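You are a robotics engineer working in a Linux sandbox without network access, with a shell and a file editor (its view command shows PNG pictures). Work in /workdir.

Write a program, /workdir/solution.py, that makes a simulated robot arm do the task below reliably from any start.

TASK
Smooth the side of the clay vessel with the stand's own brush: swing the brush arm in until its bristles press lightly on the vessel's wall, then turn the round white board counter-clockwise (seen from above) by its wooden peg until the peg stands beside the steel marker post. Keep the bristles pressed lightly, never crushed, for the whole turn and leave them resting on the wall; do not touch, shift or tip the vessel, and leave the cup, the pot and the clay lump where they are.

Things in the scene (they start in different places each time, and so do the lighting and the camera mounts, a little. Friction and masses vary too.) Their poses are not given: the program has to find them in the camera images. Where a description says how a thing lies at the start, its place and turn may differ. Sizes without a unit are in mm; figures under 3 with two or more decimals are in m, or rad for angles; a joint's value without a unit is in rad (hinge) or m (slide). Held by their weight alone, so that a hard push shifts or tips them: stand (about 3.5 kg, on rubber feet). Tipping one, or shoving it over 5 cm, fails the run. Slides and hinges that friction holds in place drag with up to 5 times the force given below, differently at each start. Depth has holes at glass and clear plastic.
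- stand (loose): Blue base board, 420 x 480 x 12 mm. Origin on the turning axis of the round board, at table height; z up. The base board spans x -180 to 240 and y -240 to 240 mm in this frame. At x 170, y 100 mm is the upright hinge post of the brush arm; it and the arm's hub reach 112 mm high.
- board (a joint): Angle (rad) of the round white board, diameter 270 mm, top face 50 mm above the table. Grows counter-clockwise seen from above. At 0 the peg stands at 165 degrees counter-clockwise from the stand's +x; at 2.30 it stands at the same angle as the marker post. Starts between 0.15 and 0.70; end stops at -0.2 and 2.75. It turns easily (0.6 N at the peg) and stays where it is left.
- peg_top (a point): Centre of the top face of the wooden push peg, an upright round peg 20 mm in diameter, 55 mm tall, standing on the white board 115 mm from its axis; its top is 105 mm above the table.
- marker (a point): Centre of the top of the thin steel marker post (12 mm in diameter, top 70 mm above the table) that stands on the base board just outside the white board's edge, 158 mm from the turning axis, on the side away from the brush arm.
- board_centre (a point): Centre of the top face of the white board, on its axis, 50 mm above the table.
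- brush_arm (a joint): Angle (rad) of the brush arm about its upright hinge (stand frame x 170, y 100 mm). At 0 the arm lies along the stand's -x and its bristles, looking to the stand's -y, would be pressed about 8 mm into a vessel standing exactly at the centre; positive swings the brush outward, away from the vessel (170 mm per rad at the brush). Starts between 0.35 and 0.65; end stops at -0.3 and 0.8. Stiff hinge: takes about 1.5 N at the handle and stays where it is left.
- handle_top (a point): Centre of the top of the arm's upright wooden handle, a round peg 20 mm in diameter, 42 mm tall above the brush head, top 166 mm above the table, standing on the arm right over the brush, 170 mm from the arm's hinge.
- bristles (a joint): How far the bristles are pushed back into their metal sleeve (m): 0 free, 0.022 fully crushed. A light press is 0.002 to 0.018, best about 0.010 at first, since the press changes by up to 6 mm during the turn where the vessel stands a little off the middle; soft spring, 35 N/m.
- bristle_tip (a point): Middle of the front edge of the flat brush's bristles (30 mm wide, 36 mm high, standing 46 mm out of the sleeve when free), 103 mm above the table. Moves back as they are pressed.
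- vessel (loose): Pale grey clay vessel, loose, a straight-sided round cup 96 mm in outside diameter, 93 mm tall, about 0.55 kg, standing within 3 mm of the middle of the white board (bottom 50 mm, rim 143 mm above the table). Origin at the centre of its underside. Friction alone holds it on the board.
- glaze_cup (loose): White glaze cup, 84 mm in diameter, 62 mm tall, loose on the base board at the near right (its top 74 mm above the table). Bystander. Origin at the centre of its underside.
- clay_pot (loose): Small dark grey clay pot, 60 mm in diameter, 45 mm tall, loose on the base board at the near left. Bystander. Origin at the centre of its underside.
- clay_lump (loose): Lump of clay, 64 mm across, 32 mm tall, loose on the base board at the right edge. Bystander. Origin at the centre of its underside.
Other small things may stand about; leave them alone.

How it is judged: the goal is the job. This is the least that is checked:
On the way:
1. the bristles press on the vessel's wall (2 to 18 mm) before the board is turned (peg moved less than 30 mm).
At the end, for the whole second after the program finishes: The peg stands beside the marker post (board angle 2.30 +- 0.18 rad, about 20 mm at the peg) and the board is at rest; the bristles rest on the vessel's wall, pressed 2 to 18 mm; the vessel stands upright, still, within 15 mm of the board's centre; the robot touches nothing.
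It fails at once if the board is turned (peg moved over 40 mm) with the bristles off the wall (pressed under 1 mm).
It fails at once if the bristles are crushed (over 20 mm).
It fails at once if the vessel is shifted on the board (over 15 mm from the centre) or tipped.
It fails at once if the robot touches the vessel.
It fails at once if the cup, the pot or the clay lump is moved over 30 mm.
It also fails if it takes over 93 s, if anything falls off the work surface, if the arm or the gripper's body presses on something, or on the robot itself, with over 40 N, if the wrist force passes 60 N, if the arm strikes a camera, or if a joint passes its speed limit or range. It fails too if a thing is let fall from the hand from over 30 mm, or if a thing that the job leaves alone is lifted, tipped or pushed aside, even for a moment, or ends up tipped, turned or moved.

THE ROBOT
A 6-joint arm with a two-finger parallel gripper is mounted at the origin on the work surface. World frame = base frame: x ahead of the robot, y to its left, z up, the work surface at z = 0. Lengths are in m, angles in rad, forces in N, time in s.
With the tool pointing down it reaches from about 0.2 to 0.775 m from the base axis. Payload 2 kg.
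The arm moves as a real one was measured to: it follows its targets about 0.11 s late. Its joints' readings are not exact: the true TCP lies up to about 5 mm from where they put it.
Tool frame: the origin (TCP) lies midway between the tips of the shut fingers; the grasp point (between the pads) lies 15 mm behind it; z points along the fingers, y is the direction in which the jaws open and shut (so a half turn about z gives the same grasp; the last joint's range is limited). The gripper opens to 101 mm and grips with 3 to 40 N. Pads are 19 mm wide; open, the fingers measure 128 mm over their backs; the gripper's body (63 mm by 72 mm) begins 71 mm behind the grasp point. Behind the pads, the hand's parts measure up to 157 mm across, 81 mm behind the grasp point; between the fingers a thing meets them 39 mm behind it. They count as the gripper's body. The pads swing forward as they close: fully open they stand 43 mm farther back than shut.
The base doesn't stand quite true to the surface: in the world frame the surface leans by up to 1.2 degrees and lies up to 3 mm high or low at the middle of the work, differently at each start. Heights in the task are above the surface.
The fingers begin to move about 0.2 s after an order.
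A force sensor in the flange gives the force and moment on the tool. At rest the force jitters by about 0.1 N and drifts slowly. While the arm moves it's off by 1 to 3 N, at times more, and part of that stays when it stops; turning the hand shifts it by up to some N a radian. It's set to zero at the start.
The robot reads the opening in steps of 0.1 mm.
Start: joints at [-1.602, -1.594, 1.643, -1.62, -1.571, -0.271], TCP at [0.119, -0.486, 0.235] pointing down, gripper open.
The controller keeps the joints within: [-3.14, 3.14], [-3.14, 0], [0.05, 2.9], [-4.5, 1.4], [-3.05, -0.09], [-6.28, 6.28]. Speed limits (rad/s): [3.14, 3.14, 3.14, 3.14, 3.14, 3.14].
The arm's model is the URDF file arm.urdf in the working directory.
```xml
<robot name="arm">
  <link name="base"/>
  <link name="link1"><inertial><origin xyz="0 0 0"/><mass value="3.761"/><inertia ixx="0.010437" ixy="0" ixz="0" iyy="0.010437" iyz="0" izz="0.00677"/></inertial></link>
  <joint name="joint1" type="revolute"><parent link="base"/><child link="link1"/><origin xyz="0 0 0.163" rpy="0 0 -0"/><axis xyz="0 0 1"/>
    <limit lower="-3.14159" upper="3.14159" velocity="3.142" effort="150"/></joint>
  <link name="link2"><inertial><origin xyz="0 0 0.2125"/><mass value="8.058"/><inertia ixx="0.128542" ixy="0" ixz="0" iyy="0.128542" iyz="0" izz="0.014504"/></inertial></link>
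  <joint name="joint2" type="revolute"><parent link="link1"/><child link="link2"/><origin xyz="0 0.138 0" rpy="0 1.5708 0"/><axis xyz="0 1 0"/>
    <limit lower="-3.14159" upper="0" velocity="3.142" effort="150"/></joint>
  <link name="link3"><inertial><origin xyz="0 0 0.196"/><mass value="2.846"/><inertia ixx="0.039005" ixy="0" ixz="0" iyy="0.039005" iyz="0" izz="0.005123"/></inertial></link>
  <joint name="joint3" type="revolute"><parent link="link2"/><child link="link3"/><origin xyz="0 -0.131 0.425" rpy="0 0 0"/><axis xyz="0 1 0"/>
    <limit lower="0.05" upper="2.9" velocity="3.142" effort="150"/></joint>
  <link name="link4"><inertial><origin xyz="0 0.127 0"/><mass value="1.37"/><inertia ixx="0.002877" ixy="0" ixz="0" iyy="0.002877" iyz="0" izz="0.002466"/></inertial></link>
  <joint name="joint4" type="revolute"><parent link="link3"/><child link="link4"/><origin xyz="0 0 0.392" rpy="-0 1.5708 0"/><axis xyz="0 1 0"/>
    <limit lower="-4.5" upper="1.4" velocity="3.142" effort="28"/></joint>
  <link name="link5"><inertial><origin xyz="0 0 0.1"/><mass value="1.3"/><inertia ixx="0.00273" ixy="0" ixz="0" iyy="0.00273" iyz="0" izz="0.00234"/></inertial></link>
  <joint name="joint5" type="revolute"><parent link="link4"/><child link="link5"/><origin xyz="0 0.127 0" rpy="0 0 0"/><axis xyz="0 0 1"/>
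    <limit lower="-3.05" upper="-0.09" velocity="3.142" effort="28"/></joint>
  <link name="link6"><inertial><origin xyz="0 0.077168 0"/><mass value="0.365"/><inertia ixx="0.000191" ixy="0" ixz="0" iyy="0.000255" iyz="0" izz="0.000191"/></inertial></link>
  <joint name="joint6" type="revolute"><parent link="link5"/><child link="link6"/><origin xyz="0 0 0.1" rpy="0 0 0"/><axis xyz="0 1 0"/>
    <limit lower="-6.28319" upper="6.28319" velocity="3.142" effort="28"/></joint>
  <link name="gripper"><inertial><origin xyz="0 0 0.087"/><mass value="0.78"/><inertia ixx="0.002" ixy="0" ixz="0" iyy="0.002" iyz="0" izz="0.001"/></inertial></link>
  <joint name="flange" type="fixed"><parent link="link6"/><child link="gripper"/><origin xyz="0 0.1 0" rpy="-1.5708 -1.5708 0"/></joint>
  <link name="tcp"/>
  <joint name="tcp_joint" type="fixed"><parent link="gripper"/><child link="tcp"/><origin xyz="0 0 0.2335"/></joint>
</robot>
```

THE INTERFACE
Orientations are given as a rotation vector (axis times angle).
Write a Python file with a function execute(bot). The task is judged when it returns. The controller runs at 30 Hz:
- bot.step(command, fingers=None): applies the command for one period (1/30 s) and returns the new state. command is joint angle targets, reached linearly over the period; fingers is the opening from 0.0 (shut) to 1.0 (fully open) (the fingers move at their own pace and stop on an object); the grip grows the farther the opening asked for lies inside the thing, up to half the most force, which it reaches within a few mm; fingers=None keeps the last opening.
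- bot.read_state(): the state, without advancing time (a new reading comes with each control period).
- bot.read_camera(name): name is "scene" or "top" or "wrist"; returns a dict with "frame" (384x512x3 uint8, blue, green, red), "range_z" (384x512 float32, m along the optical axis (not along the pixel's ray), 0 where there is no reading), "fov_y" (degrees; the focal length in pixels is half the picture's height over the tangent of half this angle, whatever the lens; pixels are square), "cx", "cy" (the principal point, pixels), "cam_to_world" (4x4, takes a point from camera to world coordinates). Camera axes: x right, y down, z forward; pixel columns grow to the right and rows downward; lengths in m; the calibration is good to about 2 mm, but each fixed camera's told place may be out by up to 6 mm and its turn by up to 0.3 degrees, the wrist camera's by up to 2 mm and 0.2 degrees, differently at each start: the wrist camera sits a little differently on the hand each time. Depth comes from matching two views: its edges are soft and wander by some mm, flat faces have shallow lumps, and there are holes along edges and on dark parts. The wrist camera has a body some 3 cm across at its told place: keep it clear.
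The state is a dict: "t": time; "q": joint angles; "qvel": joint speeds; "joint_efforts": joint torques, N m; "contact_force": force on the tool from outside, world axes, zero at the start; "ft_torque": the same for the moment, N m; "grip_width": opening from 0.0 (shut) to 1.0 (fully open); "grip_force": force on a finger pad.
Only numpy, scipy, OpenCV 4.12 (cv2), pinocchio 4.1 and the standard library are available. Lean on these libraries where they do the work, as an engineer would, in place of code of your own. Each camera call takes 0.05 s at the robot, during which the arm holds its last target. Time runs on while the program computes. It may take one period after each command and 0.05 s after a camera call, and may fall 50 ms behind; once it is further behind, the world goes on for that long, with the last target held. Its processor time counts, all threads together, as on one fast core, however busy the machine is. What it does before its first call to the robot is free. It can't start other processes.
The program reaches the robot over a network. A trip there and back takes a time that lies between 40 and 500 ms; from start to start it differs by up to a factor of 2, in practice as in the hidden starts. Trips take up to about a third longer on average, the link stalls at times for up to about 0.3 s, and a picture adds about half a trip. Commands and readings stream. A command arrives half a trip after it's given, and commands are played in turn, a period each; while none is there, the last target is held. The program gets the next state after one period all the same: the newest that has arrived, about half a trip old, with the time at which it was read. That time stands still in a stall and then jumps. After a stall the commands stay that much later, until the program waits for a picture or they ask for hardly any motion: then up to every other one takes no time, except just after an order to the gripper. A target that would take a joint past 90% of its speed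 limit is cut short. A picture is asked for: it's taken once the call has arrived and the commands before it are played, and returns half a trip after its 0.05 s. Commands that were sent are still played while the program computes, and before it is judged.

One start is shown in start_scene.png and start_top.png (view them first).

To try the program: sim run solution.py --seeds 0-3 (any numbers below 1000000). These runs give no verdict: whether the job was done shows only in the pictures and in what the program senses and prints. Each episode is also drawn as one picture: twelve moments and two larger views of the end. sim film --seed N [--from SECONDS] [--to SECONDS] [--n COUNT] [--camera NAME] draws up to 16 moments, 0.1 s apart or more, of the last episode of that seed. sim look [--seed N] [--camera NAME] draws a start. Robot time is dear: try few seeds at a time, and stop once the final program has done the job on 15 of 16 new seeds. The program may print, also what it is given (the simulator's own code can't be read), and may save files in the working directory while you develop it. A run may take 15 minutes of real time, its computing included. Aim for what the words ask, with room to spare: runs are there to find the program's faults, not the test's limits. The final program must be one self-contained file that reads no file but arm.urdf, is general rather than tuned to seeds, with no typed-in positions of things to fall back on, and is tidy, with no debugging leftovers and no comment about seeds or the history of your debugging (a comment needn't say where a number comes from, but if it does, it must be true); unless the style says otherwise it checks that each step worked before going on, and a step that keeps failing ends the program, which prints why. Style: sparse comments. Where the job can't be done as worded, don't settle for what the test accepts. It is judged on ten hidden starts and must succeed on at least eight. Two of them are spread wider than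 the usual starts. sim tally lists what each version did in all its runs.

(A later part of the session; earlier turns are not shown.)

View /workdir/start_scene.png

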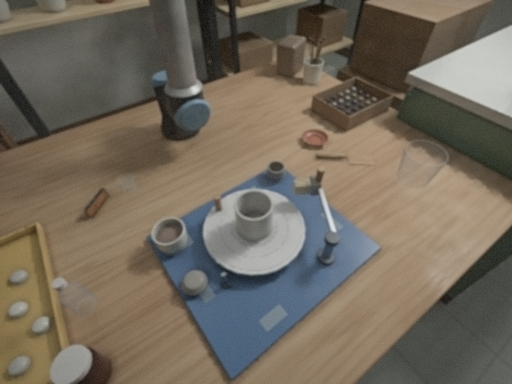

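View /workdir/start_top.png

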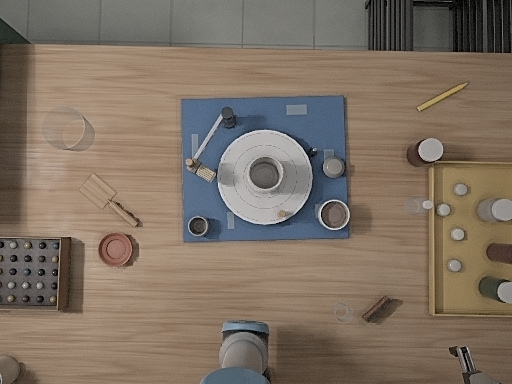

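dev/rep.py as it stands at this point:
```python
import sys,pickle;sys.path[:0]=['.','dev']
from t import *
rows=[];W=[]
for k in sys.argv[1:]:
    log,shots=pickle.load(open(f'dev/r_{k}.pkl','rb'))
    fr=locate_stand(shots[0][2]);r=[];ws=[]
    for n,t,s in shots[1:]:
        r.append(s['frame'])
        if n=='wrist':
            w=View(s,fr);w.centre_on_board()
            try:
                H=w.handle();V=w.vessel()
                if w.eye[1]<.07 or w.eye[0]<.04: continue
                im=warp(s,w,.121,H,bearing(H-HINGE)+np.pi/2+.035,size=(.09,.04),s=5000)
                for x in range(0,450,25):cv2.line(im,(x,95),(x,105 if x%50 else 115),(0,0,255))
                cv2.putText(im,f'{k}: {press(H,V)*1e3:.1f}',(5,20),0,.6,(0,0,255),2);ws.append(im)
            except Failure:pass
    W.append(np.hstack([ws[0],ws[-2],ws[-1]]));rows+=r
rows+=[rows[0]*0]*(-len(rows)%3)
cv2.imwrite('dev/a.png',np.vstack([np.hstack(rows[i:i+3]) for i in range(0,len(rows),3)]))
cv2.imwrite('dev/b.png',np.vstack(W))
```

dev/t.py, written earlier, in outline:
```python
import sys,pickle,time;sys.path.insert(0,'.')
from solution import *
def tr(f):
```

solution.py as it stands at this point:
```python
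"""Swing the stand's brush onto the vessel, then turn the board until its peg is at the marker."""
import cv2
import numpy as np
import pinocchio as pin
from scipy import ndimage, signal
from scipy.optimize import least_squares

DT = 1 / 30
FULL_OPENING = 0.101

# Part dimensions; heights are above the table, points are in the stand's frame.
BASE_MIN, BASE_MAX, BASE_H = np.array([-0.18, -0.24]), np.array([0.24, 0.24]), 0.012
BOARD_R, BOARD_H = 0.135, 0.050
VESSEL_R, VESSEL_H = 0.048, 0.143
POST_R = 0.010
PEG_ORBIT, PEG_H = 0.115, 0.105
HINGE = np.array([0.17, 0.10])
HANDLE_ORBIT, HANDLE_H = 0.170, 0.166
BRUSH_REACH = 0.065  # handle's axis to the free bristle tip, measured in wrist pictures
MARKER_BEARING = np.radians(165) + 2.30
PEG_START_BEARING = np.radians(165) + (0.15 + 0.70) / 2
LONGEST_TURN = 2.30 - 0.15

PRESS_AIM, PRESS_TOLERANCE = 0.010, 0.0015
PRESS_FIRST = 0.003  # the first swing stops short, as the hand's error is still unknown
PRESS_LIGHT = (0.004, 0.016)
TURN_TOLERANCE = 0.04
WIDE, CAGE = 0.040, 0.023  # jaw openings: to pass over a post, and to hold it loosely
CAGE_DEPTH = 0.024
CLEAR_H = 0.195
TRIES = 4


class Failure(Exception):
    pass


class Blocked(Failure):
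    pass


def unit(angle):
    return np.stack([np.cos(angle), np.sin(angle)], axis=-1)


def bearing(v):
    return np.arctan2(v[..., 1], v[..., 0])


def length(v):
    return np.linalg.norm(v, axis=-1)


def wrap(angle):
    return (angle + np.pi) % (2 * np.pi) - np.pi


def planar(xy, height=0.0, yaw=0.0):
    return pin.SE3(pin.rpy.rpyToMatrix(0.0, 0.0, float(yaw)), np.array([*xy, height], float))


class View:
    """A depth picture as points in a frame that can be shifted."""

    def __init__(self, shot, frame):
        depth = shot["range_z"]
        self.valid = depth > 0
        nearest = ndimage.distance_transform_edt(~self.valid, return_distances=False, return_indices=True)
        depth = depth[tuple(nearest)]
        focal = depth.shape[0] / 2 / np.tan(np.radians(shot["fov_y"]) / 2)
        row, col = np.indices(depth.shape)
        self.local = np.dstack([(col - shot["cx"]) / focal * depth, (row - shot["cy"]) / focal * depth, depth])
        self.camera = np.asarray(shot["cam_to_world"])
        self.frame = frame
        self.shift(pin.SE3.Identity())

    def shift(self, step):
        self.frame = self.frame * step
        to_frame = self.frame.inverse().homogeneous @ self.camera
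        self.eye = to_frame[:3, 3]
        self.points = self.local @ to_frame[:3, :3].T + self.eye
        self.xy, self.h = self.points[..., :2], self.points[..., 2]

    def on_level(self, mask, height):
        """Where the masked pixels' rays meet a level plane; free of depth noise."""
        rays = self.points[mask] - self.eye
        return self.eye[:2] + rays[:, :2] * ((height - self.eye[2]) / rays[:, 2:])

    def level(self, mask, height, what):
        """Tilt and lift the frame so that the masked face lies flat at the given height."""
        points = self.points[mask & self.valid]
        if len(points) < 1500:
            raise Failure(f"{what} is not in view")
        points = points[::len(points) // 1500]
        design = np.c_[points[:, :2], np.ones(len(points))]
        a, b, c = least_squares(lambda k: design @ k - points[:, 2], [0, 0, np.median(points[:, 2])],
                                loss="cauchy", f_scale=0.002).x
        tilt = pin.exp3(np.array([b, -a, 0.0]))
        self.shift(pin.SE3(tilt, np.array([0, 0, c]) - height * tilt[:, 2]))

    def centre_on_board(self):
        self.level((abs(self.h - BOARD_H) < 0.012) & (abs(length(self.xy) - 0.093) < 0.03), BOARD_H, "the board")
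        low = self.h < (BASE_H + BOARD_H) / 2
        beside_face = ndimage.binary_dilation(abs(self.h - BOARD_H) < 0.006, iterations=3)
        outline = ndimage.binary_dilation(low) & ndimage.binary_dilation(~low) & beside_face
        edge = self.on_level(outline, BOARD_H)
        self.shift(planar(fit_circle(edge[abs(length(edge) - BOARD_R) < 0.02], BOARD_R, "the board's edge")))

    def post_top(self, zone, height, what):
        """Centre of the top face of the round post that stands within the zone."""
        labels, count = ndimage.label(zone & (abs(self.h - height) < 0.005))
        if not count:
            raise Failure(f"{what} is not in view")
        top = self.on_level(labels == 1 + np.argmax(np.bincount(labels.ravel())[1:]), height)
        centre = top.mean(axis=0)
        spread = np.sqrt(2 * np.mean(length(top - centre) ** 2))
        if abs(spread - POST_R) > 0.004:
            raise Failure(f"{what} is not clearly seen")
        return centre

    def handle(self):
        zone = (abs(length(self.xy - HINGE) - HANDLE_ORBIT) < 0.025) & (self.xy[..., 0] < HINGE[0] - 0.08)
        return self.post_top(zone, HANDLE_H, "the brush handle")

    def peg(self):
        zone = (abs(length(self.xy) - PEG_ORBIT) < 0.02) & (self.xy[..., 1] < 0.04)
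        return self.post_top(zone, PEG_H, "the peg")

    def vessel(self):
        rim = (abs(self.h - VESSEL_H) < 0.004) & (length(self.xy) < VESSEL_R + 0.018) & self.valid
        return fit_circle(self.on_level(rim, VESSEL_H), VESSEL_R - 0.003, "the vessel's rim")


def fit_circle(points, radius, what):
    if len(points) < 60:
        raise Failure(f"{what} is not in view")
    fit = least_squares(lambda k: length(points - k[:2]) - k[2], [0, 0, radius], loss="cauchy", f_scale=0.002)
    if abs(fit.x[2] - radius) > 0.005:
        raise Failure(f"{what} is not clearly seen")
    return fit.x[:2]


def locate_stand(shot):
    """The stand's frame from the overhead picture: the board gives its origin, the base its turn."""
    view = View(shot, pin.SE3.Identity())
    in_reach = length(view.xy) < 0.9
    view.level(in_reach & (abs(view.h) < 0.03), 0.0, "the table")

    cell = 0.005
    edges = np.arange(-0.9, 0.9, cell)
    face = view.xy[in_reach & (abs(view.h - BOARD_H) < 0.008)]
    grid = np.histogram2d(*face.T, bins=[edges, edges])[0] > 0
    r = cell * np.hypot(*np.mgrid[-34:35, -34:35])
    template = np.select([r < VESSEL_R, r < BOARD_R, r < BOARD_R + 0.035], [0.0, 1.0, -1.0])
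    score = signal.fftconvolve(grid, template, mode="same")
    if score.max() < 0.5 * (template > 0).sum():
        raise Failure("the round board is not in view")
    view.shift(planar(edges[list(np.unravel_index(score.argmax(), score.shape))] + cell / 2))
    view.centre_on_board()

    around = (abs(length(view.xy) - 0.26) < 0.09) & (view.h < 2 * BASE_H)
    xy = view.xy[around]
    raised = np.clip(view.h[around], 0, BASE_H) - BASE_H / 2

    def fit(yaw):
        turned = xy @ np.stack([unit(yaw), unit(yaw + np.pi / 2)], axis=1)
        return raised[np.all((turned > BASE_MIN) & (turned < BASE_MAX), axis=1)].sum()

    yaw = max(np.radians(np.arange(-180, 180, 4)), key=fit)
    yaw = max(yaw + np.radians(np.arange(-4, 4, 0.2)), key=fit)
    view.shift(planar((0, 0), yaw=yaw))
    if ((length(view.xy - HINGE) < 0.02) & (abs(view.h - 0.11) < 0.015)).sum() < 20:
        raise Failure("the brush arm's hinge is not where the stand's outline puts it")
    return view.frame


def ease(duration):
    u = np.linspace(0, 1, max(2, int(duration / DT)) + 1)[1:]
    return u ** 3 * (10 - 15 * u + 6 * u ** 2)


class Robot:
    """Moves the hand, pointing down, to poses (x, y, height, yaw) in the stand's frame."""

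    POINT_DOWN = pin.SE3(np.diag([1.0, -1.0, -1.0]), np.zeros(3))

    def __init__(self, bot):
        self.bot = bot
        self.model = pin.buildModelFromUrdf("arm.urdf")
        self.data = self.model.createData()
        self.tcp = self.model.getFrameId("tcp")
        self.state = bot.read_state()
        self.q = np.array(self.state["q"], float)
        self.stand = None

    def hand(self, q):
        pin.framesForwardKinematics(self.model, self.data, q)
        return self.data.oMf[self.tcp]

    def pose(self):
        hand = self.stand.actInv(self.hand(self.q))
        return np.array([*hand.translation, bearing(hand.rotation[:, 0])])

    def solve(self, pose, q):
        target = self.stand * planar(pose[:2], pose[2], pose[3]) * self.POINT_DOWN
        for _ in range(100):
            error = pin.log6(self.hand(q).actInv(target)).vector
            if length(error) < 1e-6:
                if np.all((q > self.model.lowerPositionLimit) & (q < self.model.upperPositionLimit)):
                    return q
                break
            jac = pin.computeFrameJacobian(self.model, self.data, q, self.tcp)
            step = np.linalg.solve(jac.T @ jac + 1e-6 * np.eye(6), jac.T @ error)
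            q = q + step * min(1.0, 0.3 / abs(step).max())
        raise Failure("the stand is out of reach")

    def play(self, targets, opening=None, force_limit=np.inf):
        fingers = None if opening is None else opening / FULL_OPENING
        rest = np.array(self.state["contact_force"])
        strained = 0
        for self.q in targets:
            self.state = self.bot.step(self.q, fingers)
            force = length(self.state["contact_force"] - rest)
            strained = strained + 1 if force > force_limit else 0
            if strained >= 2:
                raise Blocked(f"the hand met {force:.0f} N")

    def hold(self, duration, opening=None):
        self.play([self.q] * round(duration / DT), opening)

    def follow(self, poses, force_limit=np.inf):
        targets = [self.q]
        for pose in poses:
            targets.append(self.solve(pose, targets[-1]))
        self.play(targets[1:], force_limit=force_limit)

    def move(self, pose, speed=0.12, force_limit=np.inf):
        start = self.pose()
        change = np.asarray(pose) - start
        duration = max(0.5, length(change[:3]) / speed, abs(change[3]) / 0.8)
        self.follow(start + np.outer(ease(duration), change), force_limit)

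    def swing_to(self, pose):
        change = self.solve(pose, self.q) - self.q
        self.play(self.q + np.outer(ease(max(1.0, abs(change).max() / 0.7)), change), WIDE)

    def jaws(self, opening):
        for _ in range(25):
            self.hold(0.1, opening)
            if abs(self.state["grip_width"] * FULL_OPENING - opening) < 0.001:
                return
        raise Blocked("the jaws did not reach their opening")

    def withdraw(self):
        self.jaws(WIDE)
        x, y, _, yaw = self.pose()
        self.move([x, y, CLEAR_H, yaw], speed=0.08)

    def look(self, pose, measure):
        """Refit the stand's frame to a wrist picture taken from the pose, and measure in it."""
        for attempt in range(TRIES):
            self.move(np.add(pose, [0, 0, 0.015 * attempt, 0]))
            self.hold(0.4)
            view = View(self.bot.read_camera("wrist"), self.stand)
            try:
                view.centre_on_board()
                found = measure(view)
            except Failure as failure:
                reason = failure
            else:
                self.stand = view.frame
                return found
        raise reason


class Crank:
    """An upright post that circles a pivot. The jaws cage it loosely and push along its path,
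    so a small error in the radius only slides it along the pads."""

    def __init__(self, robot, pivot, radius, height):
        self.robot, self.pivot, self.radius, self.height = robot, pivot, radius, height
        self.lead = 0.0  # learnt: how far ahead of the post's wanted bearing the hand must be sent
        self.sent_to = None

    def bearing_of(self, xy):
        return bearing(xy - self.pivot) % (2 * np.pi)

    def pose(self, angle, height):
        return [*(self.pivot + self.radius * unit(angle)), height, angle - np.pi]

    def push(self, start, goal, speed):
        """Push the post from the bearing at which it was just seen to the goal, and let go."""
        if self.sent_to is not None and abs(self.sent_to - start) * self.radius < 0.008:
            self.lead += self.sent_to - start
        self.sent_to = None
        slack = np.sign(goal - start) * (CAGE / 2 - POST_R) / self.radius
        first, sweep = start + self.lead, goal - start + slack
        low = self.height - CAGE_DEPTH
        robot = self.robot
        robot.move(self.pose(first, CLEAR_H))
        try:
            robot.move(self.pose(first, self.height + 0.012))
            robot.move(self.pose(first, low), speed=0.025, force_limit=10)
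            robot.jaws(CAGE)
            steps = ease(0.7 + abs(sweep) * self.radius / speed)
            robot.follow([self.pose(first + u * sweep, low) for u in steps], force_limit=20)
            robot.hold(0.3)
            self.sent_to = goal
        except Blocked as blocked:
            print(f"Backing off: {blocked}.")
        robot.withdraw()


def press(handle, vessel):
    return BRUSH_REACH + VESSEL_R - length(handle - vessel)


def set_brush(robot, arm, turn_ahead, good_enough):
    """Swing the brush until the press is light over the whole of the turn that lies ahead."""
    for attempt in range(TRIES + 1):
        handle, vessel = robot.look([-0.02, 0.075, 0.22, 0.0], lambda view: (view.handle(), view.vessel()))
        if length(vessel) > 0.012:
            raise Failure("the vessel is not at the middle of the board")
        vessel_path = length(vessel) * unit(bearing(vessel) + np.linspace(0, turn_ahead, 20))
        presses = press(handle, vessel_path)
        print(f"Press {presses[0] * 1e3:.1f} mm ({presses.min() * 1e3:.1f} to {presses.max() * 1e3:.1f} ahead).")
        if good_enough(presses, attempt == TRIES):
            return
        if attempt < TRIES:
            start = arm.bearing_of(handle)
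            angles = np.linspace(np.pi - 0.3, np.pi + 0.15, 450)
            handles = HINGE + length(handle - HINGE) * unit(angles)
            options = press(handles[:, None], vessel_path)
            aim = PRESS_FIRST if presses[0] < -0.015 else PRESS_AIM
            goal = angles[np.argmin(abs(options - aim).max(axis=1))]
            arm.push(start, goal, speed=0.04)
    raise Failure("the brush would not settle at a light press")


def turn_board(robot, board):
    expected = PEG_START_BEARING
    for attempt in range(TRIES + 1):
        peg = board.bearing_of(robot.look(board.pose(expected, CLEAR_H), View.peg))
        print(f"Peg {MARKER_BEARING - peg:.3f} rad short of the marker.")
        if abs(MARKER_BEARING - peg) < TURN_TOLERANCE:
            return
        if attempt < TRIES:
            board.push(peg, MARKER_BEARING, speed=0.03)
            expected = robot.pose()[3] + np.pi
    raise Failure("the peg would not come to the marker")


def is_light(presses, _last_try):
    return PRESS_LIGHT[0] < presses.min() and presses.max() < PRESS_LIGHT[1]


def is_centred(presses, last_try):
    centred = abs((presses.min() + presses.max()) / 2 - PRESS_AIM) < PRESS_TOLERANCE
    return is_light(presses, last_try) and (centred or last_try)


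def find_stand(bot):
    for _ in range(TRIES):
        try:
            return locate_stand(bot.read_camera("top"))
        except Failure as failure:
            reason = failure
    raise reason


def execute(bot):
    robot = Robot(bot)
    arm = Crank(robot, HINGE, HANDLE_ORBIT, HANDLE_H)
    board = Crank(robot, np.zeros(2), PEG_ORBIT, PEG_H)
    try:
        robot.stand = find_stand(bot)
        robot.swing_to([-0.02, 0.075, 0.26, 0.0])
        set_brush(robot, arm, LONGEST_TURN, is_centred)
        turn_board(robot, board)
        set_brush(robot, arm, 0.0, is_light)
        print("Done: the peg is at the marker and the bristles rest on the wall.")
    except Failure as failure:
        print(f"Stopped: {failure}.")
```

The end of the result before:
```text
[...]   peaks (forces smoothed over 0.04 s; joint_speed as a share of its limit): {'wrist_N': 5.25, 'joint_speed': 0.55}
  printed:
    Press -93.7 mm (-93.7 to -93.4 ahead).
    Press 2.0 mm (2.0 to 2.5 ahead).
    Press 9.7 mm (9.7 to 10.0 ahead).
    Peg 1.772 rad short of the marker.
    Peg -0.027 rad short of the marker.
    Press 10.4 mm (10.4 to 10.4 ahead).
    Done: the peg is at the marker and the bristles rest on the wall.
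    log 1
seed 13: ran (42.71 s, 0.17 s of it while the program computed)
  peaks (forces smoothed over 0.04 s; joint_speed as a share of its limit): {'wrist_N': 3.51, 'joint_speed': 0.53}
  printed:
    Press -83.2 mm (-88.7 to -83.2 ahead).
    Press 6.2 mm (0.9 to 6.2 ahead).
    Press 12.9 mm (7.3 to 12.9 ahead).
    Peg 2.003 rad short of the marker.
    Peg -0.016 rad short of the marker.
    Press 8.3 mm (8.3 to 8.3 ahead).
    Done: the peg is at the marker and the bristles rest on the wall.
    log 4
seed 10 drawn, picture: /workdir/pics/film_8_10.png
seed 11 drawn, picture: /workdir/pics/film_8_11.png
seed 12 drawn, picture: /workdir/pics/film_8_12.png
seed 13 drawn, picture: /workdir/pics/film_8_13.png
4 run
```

```bash
cd /workdir; python3 dev/rep.py 1 2 3 4; python3 - <<'E'
import sys,pickle;sys.path[:0]=['.','dev']
from t import *
rows=[]
for k in range(1,5):
    log,shots=pickle.load(open(f'dev/r_{k}.pkl','rb'))
    fr=locate_stand(shots[0][2]);print(k,fr.translation*1e3,np.degrees(pin.rpy.matrixToRpy(fr.rotation)))
    rows.append(np.hstack([cv2.resize(s['frame'][130:290,215:385],None,fx=2,fy=2) for n,t,s in shots if n=='caged']+[cv2.resize(shots[-2][2]['frame'][110:270,200:370],None,fx=2,fy=2)]))
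    for n,t,s in shots[1:]:
        if n!='wrist':continue
        w=View(s,fr);w.centre_on_board()
        m=(abs(length(w.xy)-.158)<.012)&(abs(w.h-.068)<.005)&(abs(wrap(bearing(w.xy)-MARKER_BEARING))<.2)
        print('  ',(w.frame.translation-fr.translation)*1e3,tr(w.handle),tr(w.peg),tr(w.vessel),np.degrees(bearing(w.xy[m].mean(0)))%360 if m.any() else None)
cv2.imwrite('dev/a.png',np.vstack(rows))
E
```

View /workdir/dev/a.png

View /workdir/dev/b.png

```text
1 [555.9  13.2   1.3] [-0.3 -0.8 -6.4]
   [ 2.6 -5.7  3.5] [ 34.9 203.9] [-106.7  -29.5] [0.5 0.1] 297.95600049025967
   [ 2.5 -5.6  3.6] [  0.4 111. ] [-105.   -30.8] [ 0.4 -0. ] 297.92203277583894
   [ 2.7 -5.7  3.5] [  0.1 103.3] [-105.4  -31.1] [ 0.3 -0. ] 297.88183798771973
   [ 1.5 -4.6  3.5] the brush handle is not clearly seen [-109.9  -30. ] [-1.5 -0.9] None
   [-1.9 -6.3  3.1] the brush handle is not in view [ 53.8 -99.7] [ 1.3 -0.9] 297.3721286831724
   [ 2.6 -5.6  3.5] [ -0.  103.5] [ 55.1 -98.6] [2.1 0.9] 297.8771956449766
2 [531.   17.   -0.6] [ -0.3  -0.2 -16.4]
   [ 8.7 -3.3 -0.6] [ 16.5 172.2] [-102.2  -47.2] [-0.6  3. ] 297.72222324065757
   [ 8.7 -3.2 -0.5] [  0.8 109.5] [-102.5  -47.6] [-0.7  2.9] 297.524293824154
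   [ 8.7 -3.3 -0.5] [  0.8 103.8] [-102.6  -47.1] [-0.8  3. ] 297.6229628249897
   [ 8.  -2.2 -0.9] the brush handle is not clearly seen [-103.5  -47.9] [-2.2  2.2] None
   [ 9.3 -4.  -1.2] the brush handle is not in view [  51.4 -101.3] [-2.2 -2. ] 297.07973303760264
   [ 8.9 -3.4 -0.6] [  0.8 103.7] [  52.4 -100.3] [-1.1 -0.5] 297.51681192690546
3 [545.2 -33.3   2.6] [  0.4   1.1 -11. ]
   [ 2.6 -0.6  1.3] [ 32.4 199.2] the peg is not in view [ 1.2 -0.3] 297.8094094001111
   [ 2.6 -0.8  1.4] [  0.8 112.7] the peg is not clearly seen [ 1.1 -0.2] 297.7639520210179
   [ 2.7 -0.8  1.4] [  0.3 103.6] the peg is not clearly seen [ 1.1 -0.2] 297.6974232984255
   [0.6 0.1 1.2] the brush handle is not clearly seen [-112.6   -2.7] [-0.3 -1.2] None
   [-1.4 -5.3  1. ] the brush handle is not in view [  51.8 -100. ] [1.1 0.5] 297.46182140879046
   [ 2.8 -0.6  1.4] [  0.2 103.4] [ 52.9 -99.2] [2.2 2.1] 297.61707568550696
4 [576.4 -19.4   2.3] [ 0.3  0.6 -1.2]
   [-0.4 -6.   0.8] [ 29.9 196.8] the peg is not clearly seen [-0.9  3. ] 297.77427158657804
   [-0.6 -6.2  0.8] [  0.6 109.8] the peg is not in view [-0.9  3.1] 297.6891069665875
   [-0.5 -6.3  0.8] [  0.4 103.1] the peg is not in view [-0.9  3.1] 297.88524555419724
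   [-2.  -5.2  0.7] the brush handle is not clearly seen [-113.4   -4.1] [-2.1  2.2] None
   [-3.1 -4.6  0.5] the brush handle is not in view [  52.7 -100.2] [-1.1 -2.8] 297.3443939414274
   [-0.5 -6.1  0.9] [  0.2 103.3] [ 53.8 -99.3] [-0.1 -1.3] 297.9913237879576
```

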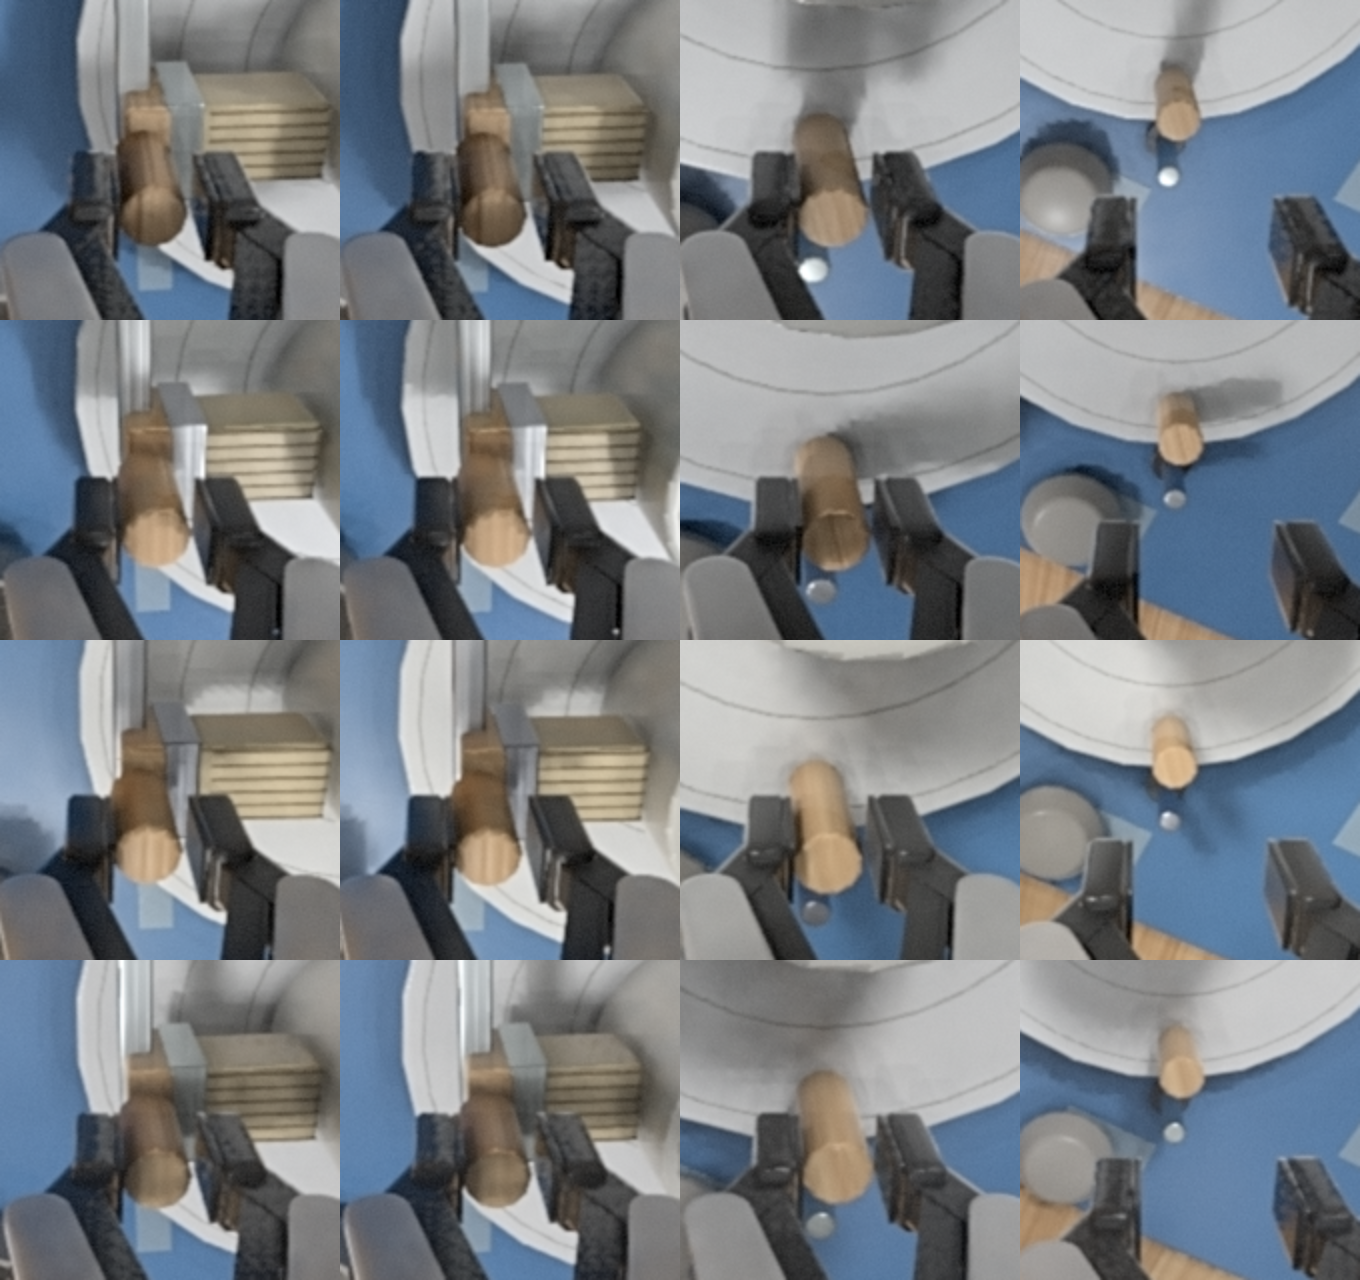

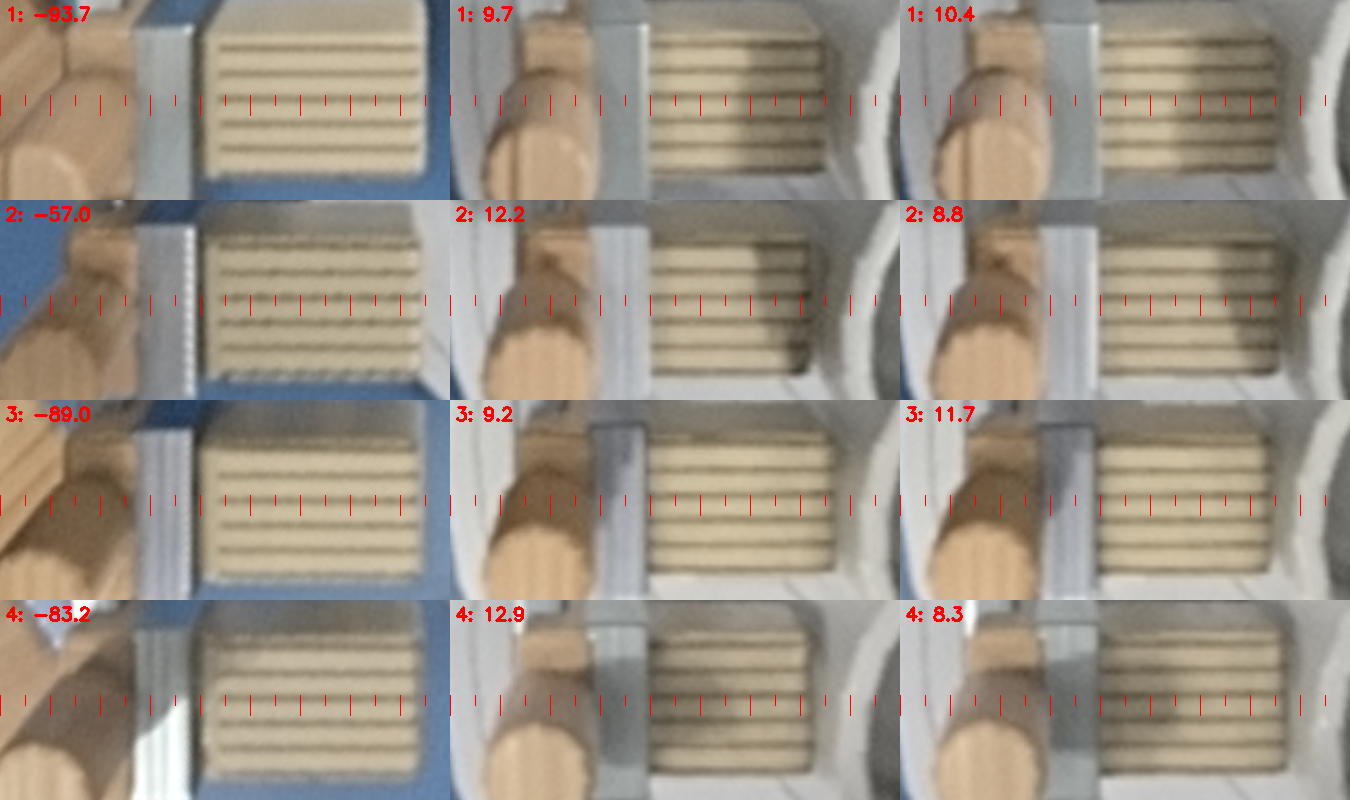

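```bash
cd /workdir; python3 - <<'E'
s=open('solution.py').read()
def rep(a,b):
    global s
    assert s.count(a)==1,a
    s=s.replace(a,b)
rep("import cv2\n","")
rep("PEG_START_BEARING = np.radians(165) + (0.15 + 0.70) / 2\n","FIRST_LOOK_BEARING = np.radians(165) + (0.15 + 0.70) / 2  # overlooks the peg's whole starting range\n")
rep("PRESS_AIM, PRESS_TOLERANCE = 0.010, 0.0015\n","PRESS_AIM = 0.010\nPRESS_SET, PRESS_LIGHT = 0.0015, 0.006  # allowed departures from the aim: on average, and at any moment\n")
rep("PRESS_LIGHT = (0.004, 0.016)\n","")
rep("CLEAR_H = 0.195\n","CLEAR_H = 0.195\nBRUSH_VIEW = np.array([-0.02, 0.075, 0.22, 0.0])  # hand pose that shows the handle, rim and board\n")
rep("        for self.q in targets:\n            self.state = self.bot.step(self.q, fingers)","        for q in targets:\n            self.q, self.state = q, self.bot.step(q, fingers)")
rep("turn_ahead, good_enough):","turn_ahead, tolerance):")
rep("robot.look([-0.02, 0.075, 0.22, 0.0], ","robot.look(BRUSH_VIEW, ")
rep("""        if good_enough(presses, attempt == TRIES):
""","""        light = abs(presses - PRESS_AIM).max() < PRESS_LIGHT
        centred = abs((presses.min() + presses.max()) / 2 - PRESS_AIM) < tolerance
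        if light and (centred or attempt == TRIES):
""")
s=s[:s.index("def is_light")]+s[s.index("def find_stand"):]
rep("expected = PEG_START_BEARING","look_at = FIRST_LOOK_BEARING")
rep("board.pose(expected,","board.pose(look_at,")
rep("expected = robot.pose()","look_at = robot.pose()")
rep("[-0.02, 0.075, 0.26, 0.0]","BRUSH_VIEW + [0, 0, 0.04, 0]")
rep("is_centred)","PRESS_SET)");rep("is_light)","PRESS_LIGHT)")
open('solution.py','w').write(s)
E
cat solution.py; sim run solution.py --seeds 100-105
```

```text
"""Swing the stand's brush onto the vessel, then turn the board until its peg is at the marker."""
import numpy as np
import pinocchio as pin
from scipy import ndimage, signal
from scipy.optimize import least_squares

DT = 1 / 30
FULL_OPENING = 0.101

# Part dimensions; heights are above the table, points are in the stand's frame.
BASE_MIN, BASE_MAX, BASE_H = np.array([-0.18, -0.24]), np.array([0.24, 0.24]), 0.012
BOARD_R, BOARD_H = 0.135, 0.050
VESSEL_R, VESSEL_H = 0.048, 0.143
POST_R = 0.010
PEG_ORBIT, PEG_H = 0.115, 0.105
HINGE = np.array([0.17, 0.10])
HANDLE_ORBIT, HANDLE_H = 0.170, 0.166
BRUSH_REACH = 0.065  # handle's axis to the free bristle tip, measured in wrist pictures
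MARKER_BEARING = np.radians(165) + 2.30
FIRST_LOOK_BEARING = np.radians(165) + (0.15 + 0.70) / 2  # overlooks the peg's whole starting range
LONGEST_TURN = 2.30 - 0.15

PRESS_AIM = 0.010
PRESS_SET, PRESS_LIGHT = 0.0015, 0.006  # allowed departures from the aim: on average, and at any moment
PRESS_FIRST = 0.003  # the first swing stops short, as the hand's error is still unknown
TURN_TOLERANCE = 0.04
WIDE, CAGE = 0.040, 0.023  # jaw openings: to pass over a post, and to hold it loosely
CAGE_DEPTH = 0.024
CLEAR_H = 0.195
BRUSH_VIEW = np.array([-0.02, 0.075, 0.22, 0.0])  # hand pose that shows the handle, rim and board
TRIES = 4


class Failure(Exception):
    pass


class Blocked(Failure):
    pass


def unit(angle):
    return np.stack([np.cos(angle), np.sin(angle)], axis=-1)


def bearing(v):
    return np.arctan2(v[..., 1], v[..., 0])


def length(v):
    return np.linalg.norm(v, axis=-1)


def wrap(angle):
    return (angle + np.pi) % (2 * np.pi) - np.pi


def planar(xy, height=0.0, yaw=0.0):
    return pin.SE3(pin.rpy.rpyToMatrix(0.0, 0.0, float(yaw)), np.array([*xy, height], float))


class View:
    """A depth picture as points in a frame that can be shifted."""

    def __init__(self, shot, frame):
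        depth = shot["range_z"]
        self.valid = depth > 0
        nearest = ndimage.distance_transform_edt(~self.valid, return_distances=False, return_indices=True)
        depth = depth[tuple(nearest)]
        focal = depth.shape[0] / 2 / np.tan(np.radians(shot["fov_y"]) / 2)
        row, col = np.indices(depth.shape)
        self.local = np.dstack([(col - shot["cx"]) / focal * depth, (row - shot["cy"]) / focal * depth, depth])
        self.camera = np.asarray(shot["cam_to_world"])
        self.frame = frame
        self.shift(pin.SE3.Identity())

    def shift(self, step):
        self.frame = self.frame * step
        to_frame = self.frame.inverse().homogeneous @ self.camera
        self.eye = to_frame[:3, 3]
        self.points = self.local @ to_frame[:3, :3].T + self.eye
        self.xy, self.h = self.points[..., :2], self.points[..., 2]

    def on_level(self, mask, height):
        """Where the masked pixels' rays meet a level plane; free of depth noise."""
        rays = self.points[mask] - self.eye
        return self.eye[:2] + rays[:, :2] * ((height - self.eye[2]) / rays[:, 2:])

    def level(self, mask, height, what):
        """Tilt and lift the frame so that the masked face lies flat at the given height."""
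        points = self.points[mask & self.valid]
        if len(points) < 1500:
            raise Failure(f"{what} is not in view")
        points = points[::len(points) // 1500]
        design = np.c_[points[:, :2], np.ones(len(points))]
        a, b, c = least_squares(lambda k: design @ k - points[:, 2], [0, 0, np.median(points[:, 2])],
                                loss="cauchy", f_scale=0.002).x
        tilt = pin.exp3(np.array([b, -a, 0.0]))
        self.shift(pin.SE3(tilt, np.array([0, 0, c]) - height * tilt[:, 2]))

    def centre_on_board(self):
        self.level((abs(self.h - BOARD_H) < 0.012) & (abs(length(self.xy) - 0.093) < 0.03), BOARD_H, "the board")
        low = self.h < (BASE_H + BOARD_H) / 2
        beside_face = ndimage.binary_dilation(abs(self.h - BOARD_H) < 0.006, iterations=3)
        outline = ndimage.binary_dilation(low) & ndimage.binary_dilation(~low) & beside_face
        edge = self.on_level(outline, BOARD_H)
        self.shift(planar(fit_circle(edge[abs(length(edge) - BOARD_R) < 0.02], BOARD_R, "the board's edge")))

    def post_top(self, zone, height, what):
        """Centre of the top face of the round post that stands within the zone."""
        labels, count = ndimage.label(zone & (abs(self.h - height) < 0.005))
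        if not count:
            raise Failure(f"{what} is not in view")
        top = self.on_level(labels == 1 + np.argmax(np.bincount(labels.ravel())[1:]), height)
        centre = top.mean(axis=0)
        spread = np.sqrt(2 * np.mean(length(top - centre) ** 2))
        if abs(spread - POST_R) > 0.004:
            raise Failure(f"{what} is not clearly seen")
        return centre

    def handle(self):
        zone = (abs(length(self.xy - HINGE) - HANDLE_ORBIT) < 0.025) & (self.xy[..., 0] < HINGE[0] - 0.08)
        return self.post_top(zone, HANDLE_H, "the brush handle")

    def peg(self):
        zone = (abs(length(self.xy) - PEG_ORBIT) < 0.02) & (self.xy[..., 1] < 0.04)
        return self.post_top(zone, PEG_H, "the peg")

    def vessel(self):
        rim = (abs(self.h - VESSEL_H) < 0.004) & (length(self.xy) < VESSEL_R + 0.018) & self.valid
        return fit_circle(self.on_level(rim, VESSEL_H), VESSEL_R - 0.003, "the vessel's rim")


def fit_circle(points, radius, what):
    if len(points) < 60:
        raise Failure(f"{what} is not in view")
    fit = least_squares(lambda k: length(points - k[:2]) - k[2], [0, 0, radius], loss="cauchy", f_scale=0.002)
    if abs(fit.x[2] - radius) > 0.005:
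        raise Failure(f"{what} is not clearly seen")
    return fit.x[:2]


def locate_stand(shot):
    """The stand's frame from the overhead picture: the board gives its origin, the base its turn."""
    view = View(shot, pin.SE3.Identity())
    in_reach = length(view.xy) < 0.9
    view.level(in_reach & (abs(view.h) < 0.03), 0.0, "the table")

    cell = 0.005
    edges = np.arange(-0.9, 0.9, cell)
    face = view.xy[in_reach & (abs(view.h - BOARD_H) < 0.008)]
    grid = np.histogram2d(*face.T, bins=[edges, edges])[0] > 0
    r = cell * np.hypot(*np.mgrid[-34:35, -34:35])
    template = np.select([r < VESSEL_R, r < BOARD_R, r < BOARD_R + 0.035], [0.0, 1.0, -1.0])
    score = signal.fftconvolve(grid, template, mode="same")
    if score.max() < 0.5 * (template > 0).sum():
        raise Failure("the round board is not in view")
    view.shift(planar(edges[list(np.unravel_index(score.argmax(), score.shape))] + cell / 2))
    view.centre_on_board()

    around = (abs(length(view.xy) - 0.26) < 0.09) & (view.h < 2 * BASE_H)
    xy = view.xy[around]
    raised = np.clip(view.h[around], 0, BASE_H) - BASE_H / 2

    def fit(yaw):
        turned = xy @ np.stack([unit(yaw), unit(yaw + np.pi / 2)], axis=1)
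        return raised[np.all((turned > BASE_MIN) & (turned < BASE_MAX), axis=1)].sum()

    yaw = max(np.radians(np.arange(-180, 180, 4)), key=fit)
    yaw = max(yaw + np.radians(np.arange(-4, 4, 0.2)), key=fit)
    view.shift(planar((0, 0), yaw=yaw))
    if ((length(view.xy - HINGE) < 0.02) & (abs(view.h - 0.11) < 0.015)).sum() < 20:
        raise Failure("the brush arm's hinge is not where the stand's outline puts it")
    return view.frame


def ease(duration):
    u = np.linspace(0, 1, max(2, int(duration / DT)) + 1)[1:]
    return u ** 3 * (10 - 15 * u + 6 * u ** 2)


class Robot:
    """Moves the hand, pointing down, to poses (x, y, height, yaw) in the stand's frame."""

    POINT_DOWN = pin.SE3(np.diag([1.0, -1.0, -1.0]), np.zeros(3))

    def __init__(self, bot):
        self.bot = bot
        self.model = pin.buildModelFromUrdf("arm.urdf")
        self.data = self.model.createData()
        self.tcp = self.model.getFrameId("tcp")
        self.state = bot.read_state()
        self.q = np.array(self.state["q"], float)
        self.stand = None

    def hand(self, q):
        pin.framesForwardKinematics(self.model, self.data, q)
        return self.data.oMf[self.tcp]

    def pose(self):
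        hand = self.stand.actInv(self.hand(self.q))
        return np.array([*hand.translation, bearing(hand.rotation[:, 0])])

    def solve(self, pose, q):
        target = self.stand * planar(pose[:2], pose[2], pose[3]) * self.POINT_DOWN
        for _ in range(100):
            error = pin.log6(self.hand(q).actInv(target)).vector
            if length(error) < 1e-6:
                if np.all((q > self.model.lowerPositionLimit) & (q < self.model.upperPositionLimit)):
                    return q
                break
            jac = pin.computeFrameJacobian(self.model, self.data, q, self.tcp)
            step = np.linalg.solve(jac.T @ jac + 1e-6 * np.eye(6), jac.T @ error)
            q = q + step * min(1.0, 0.3 / abs(step).max())
        raise Failure("the stand is out of reach")

    def play(self, targets, opening=None, force_limit=np.inf):
        fingers = None if opening is None else opening / FULL_OPENING
        rest = np.array(self.state["contact_force"])
        strained = 0
        for q in targets:
            self.q, self.state = q, self.bot.step(q, fingers)
            force = length(self.state["contact_force"] - rest)
            strained = strained + 1 if force > force_limit else 0
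            if strained >= 2:
                raise Blocked(f"the hand met {force:.0f} N")

    def hold(self, duration, opening=None):
        self.play([self.q] * round(duration / DT), opening)

    def follow(self, poses, force_limit=np.inf):
        targets = [self.q]
        for pose in poses:
            targets.append(self.solve(pose, targets[-1]))
        self.play(targets[1:], force_limit=force_limit)

    def move(self, pose, speed=0.12, force_limit=np.inf):
        start = self.pose()
        change = np.asarray(pose) - start
        duration = max(0.5, length(change[:3]) / speed, abs(change[3]) / 0.8)
        self.follow(start + np.outer(ease(duration), change), force_limit)

    def swing_to(self, pose):
        change = self.solve(pose, self.q) - self.q
        self.play(self.q + np.outer(ease(max(1.0, abs(change).max() / 0.7)), change), WIDE)

    def jaws(self, opening):
        for _ in range(25):
            self.hold(0.1, opening)
            if abs(self.state["grip_width"] * FULL_OPENING - opening) < 0.001:
                return
        raise Blocked("the jaws did not reach their opening")

    def withdraw(self):
        self.jaws(WIDE)
        x, y, _, yaw = self.pose()
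        self.move([x, y, CLEAR_H, yaw], speed=0.08)

    def look(self, pose, measure):
        """Refit the stand's frame to a wrist picture taken from the pose, and measure in it."""
        for attempt in range(TRIES):
            self.move(np.add(pose, [0, 0, 0.015 * attempt, 0]))
            self.hold(0.4)
            view = View(self.bot.read_camera("wrist"), self.stand)
            try:
                view.centre_on_board()
                found = measure(view)
            except Failure as failure:
                reason = failure
            else:
                self.stand = view.frame
                return found
        raise reason


class Crank:
    """An upright post that circles a pivot. The jaws cage it loosely and push along its path,
    so a small error in the radius only slides it along the pads."""

    def __init__(self, robot, pivot, radius, height):
        self.robot, self.pivot, self.radius, self.height = robot, pivot, radius, height
        self.lead = 0.0  # learnt: how far ahead of the post's wanted bearing the hand must be sent
        self.sent_to = None

    def bearing_of(self, xy):
        return bearing(xy - self.pivot) % (2 * np.pi)

    def pose(self, angle, height):
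        return [*(self.pivot + self.radius * unit(angle)), height, angle - np.pi]

    def push(self, start, goal, speed):
        """Push the post from the bearing at which it was just seen to the goal, and let go."""
        if self.sent_to is not None and abs(self.sent_to - start) * self.radius < 0.008:
            self.lead += self.sent_to - start
        self.sent_to = None
        slack = np.sign(goal - start) * (CAGE / 2 - POST_R) / self.radius
        first, sweep = start + self.lead, goal - start + slack
        low = self.height - CAGE_DEPTH
        robot = self.robot
        robot.move(self.pose(first, CLEAR_H))
        try:
            robot.move(self.pose(first, self.height + 0.012))
            robot.move(self.pose(first, low), speed=0.025, force_limit=10)
            robot.jaws(CAGE)
            steps = ease(0.7 + abs(sweep) * self.radius / speed)
            robot.follow([self.pose(first + u * sweep, low) for u in steps], force_limit=20)
            robot.hold(0.3)
            self.sent_to = goal
        except Blocked as blocked:
            print(f"Backing off: {blocked}.")
        robot.withdraw()


def press(handle, vessel):
    return BRUSH_REACH + VESSEL_R - length(handle - vessel)


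def set_brush(robot, arm, turn_ahead, tolerance):
    """Swing the brush until the press is light over the whole of the turn that lies ahead."""
    for attempt in range(TRIES + 1):
        handle, vessel = robot.look(BRUSH_VIEW, lambda view: (view.handle(), view.vessel()))
        if length(vessel) > 0.012:
            raise Failure("the vessel is not at the middle of the board")
        vessel_path = length(vessel) * unit(bearing(vessel) + np.linspace(0, turn_ahead, 20))
        presses = press(handle, vessel_path)
        print(f"Press {presses[0] * 1e3:.1f} mm ({presses.min() * 1e3:.1f} to {presses.max() * 1e3:.1f} ahead).")
        light = abs(presses - PRESS_AIM).max() < PRESS_LIGHT
        centred = abs((presses.min() + presses.max()) / 2 - PRESS_AIM) < tolerance
        if light and (centred or attempt == TRIES):
            return
        if attempt < TRIES:
            start = arm.bearing_of(handle)
            angles = np.linspace(np.pi - 0.3, np.pi + 0.15, 450)
            handles = HINGE + length(handle - HINGE) * unit(angles)
            options = press(handles[:, None], vessel_path)
            aim = PRESS_FIRST if presses[0] < -0.015 else PRESS_AIM
            goal = angles[np.argmin(abs(options - aim).max(axis=1))]
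            arm.push(start, goal, speed=0.04)
    raise Failure("the brush would not settle at a light press")


def turn_board(robot, board):
    look_at = FIRST_LOOK_BEARING
    for attempt in range(TRIES + 1):
        peg = board.bearing_of(robot.look(board.pose(look_at, CLEAR_H), View.peg))
        print(f"Peg {MARKER_BEARING - peg:.3f} rad short of the marker.")
        if abs(MARKER_BEARING - peg) < TURN_TOLERANCE:
            return
        if attempt < TRIES:
            board.push(peg, MARKER_BEARING, speed=0.03)
            look_at = robot.pose()[3] + np.pi
    raise Failure("the peg would not come to the marker")


def find_stand(bot):
    for _ in range(TRIES):
        try:
            return locate_stand(bot.read_camera("top"))
        except Failure as failure:
            reason = failure
    raise reason


def execute(bot):
    robot = Robot(bot)
    arm = Crank(robot, HINGE, HANDLE_ORBIT, HANDLE_H)
    board = Crank(robot, np.zeros(2), PEG_ORBIT, PEG_H)
    try:
        robot.stand = find_stand(bot)
        robot.swing_to(BRUSH_VIEW + [0, 0, 0.04, 0])
        set_brush(robot, arm, LONGEST_TURN, PRESS_SET)
        turn_board(robot, board)
        set_brush(robot, arm, 0.0, PRESS_LIGHT)
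        print("Done: the peg is at the marker and the bristles rest on the wall.")
    except Failure as failure:
        print(f"Stopped: {failure}.")
seed 100: ran (38.72 s, 0.05 s of it while the program computed)
  peaks (forces smoothed over 0.04 s; joint_speed as a share of its limit): {'wrist_N': 4.34, 'joint_speed': 0.55}
  printed:
    Press -93.4 mm (-94.5 to -92.0 ahead).
    Press 1.6 mm (1.4 to 3.4 ahead).
    Press 9.5 mm (9.4 to 11.4 ahead).
    Peg 1.601 rad short of the marker.
    Peg -0.005 rad short of the marker.
    Press 11.2 mm (11.2 to 11.2 ahead).
    Done: the peg is at the marker and the bristles rest on the wall.
seed 101: ran (40.09 s, 0.13 s of it while the program computed)
  peaks (forces smoothed over 0.04 s; joint_speed as a share of its limit): {'wrist_N': 5.48, 'joint_speed': 0.53}
  printed:
    Press -64.0 mm (-69.1 to -64.0 ahead).
    Press 4.9 mm (0.3 to 4.9 ahead).
    Press 11.8 mm (6.8 to 11.8 ahead).
    Peg 1.863 rad short of the marker.
    Peg -0.008 rad short of the marker.
    Press 8.7 mm (8.7 to 8.7 ahead).
    Done: the peg is at the marker and the bristles rest on the wall.
seed 102: ran (38.45 s, 0.12 s of it while the program computed)
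  peaks (forces smoothed over 0.04 s; joint_speed as a share of its limit): {'wrist_N': 4.4, 'joint_speed': 0.53}
  printed:
    Press -55.3 mm (-56.1 to -54.6 ahead).
    Press 2.4 mm (2.3 to 3.6 ahead).
    Press 9.4 mm (8.6 to 10.2 ahead).
    Peg 1.641 rad short of the marker.
    Peg -0.027 rad short of the marker.
    Press 10.7 mm (10.7 to 10.7 ahead).
    Done: the peg is at the marker and the bristles rest on the wall.
seed 103: ran (40.41 s, 0.14 s of it while the program computed)
  peaks (forces smoothed over 0.04 s; joint_speed as a share of its limit): {'wrist_N': 6.19, 'joint_speed': 0.52}
  printed:
    Press -52.0 mm (-52.0 to -49.1 ahead).
    Press 1.4 mm (1.4 to 4.5 ahead).
    Press 8.4 mm (8.4 to 11.6 ahead).
    Peg 2.033 rad short of the marker.
    Peg -0.007 rad short of the marker.
    Press 12.4 mm (12.4 to 12.4 ahead).
    Done: the peg is at the marker and the bristles rest on the wall.
seed 104: ran (39.42 s, 0.09 s of it while the program computed)
  peaks (forces smoothed over 0.04 s; joint_speed as a share of its limit): {'wrist_N': 5.98, 'joint_speed': 0.54}
  printed:
    Press -60.2 mm (-64.2 to -60.2 ahead).
    Press 3.2 mm (-0.6 to 3.2 ahead).
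    Press 11.9 mm (8.2 to 11.9 ahead).
    Peg 1.830 rad short of the marker.
    Peg -0.003 rad short of the marker.
    Press 10.2 mm (10.2 to 10.2 ahead).
    Done: the peg is at the marker and the bristles rest on the wall.
seed 105: ran (38.98 s, 0.17 s of it while the program computed)
  peaks (forces smoothed over 0.04 s; joint_speed as a share of its limit): {'wrist_N': 5.45, 'joint_speed': 0.54}
  printed:
    Press -77.8 mm (-77.8 to -77.1 ahead).
    Press 3.0 mm (3.0 to 3.8 ahead).
    Press 10.0 mm (10.0 to 10.5 ahead).
    Peg 1.733 rad short of the marker.
    Peg -0.022 rad short of the marker.
    Press 11.2 mm (11.2 to 11.2 ahead).
    Done: the peg is at the marker and the bristles rest on the wall.
seed 100 drawn, picture: /workdir/pics/film_14_100.png
seed 101 drawn, picture: /workdir/pics/film_14_101.png
seed 102 drawn, picture: /workdir/pics/film_14_102.png
seed 103 drawn, picture: /workdir/pics/film_14_103.png
seed 104 drawn, picture: /workdir/pics/film_14_104.png
seed 105 drawn, picture: /workdir/pics/film_14_105.png
6 run
```

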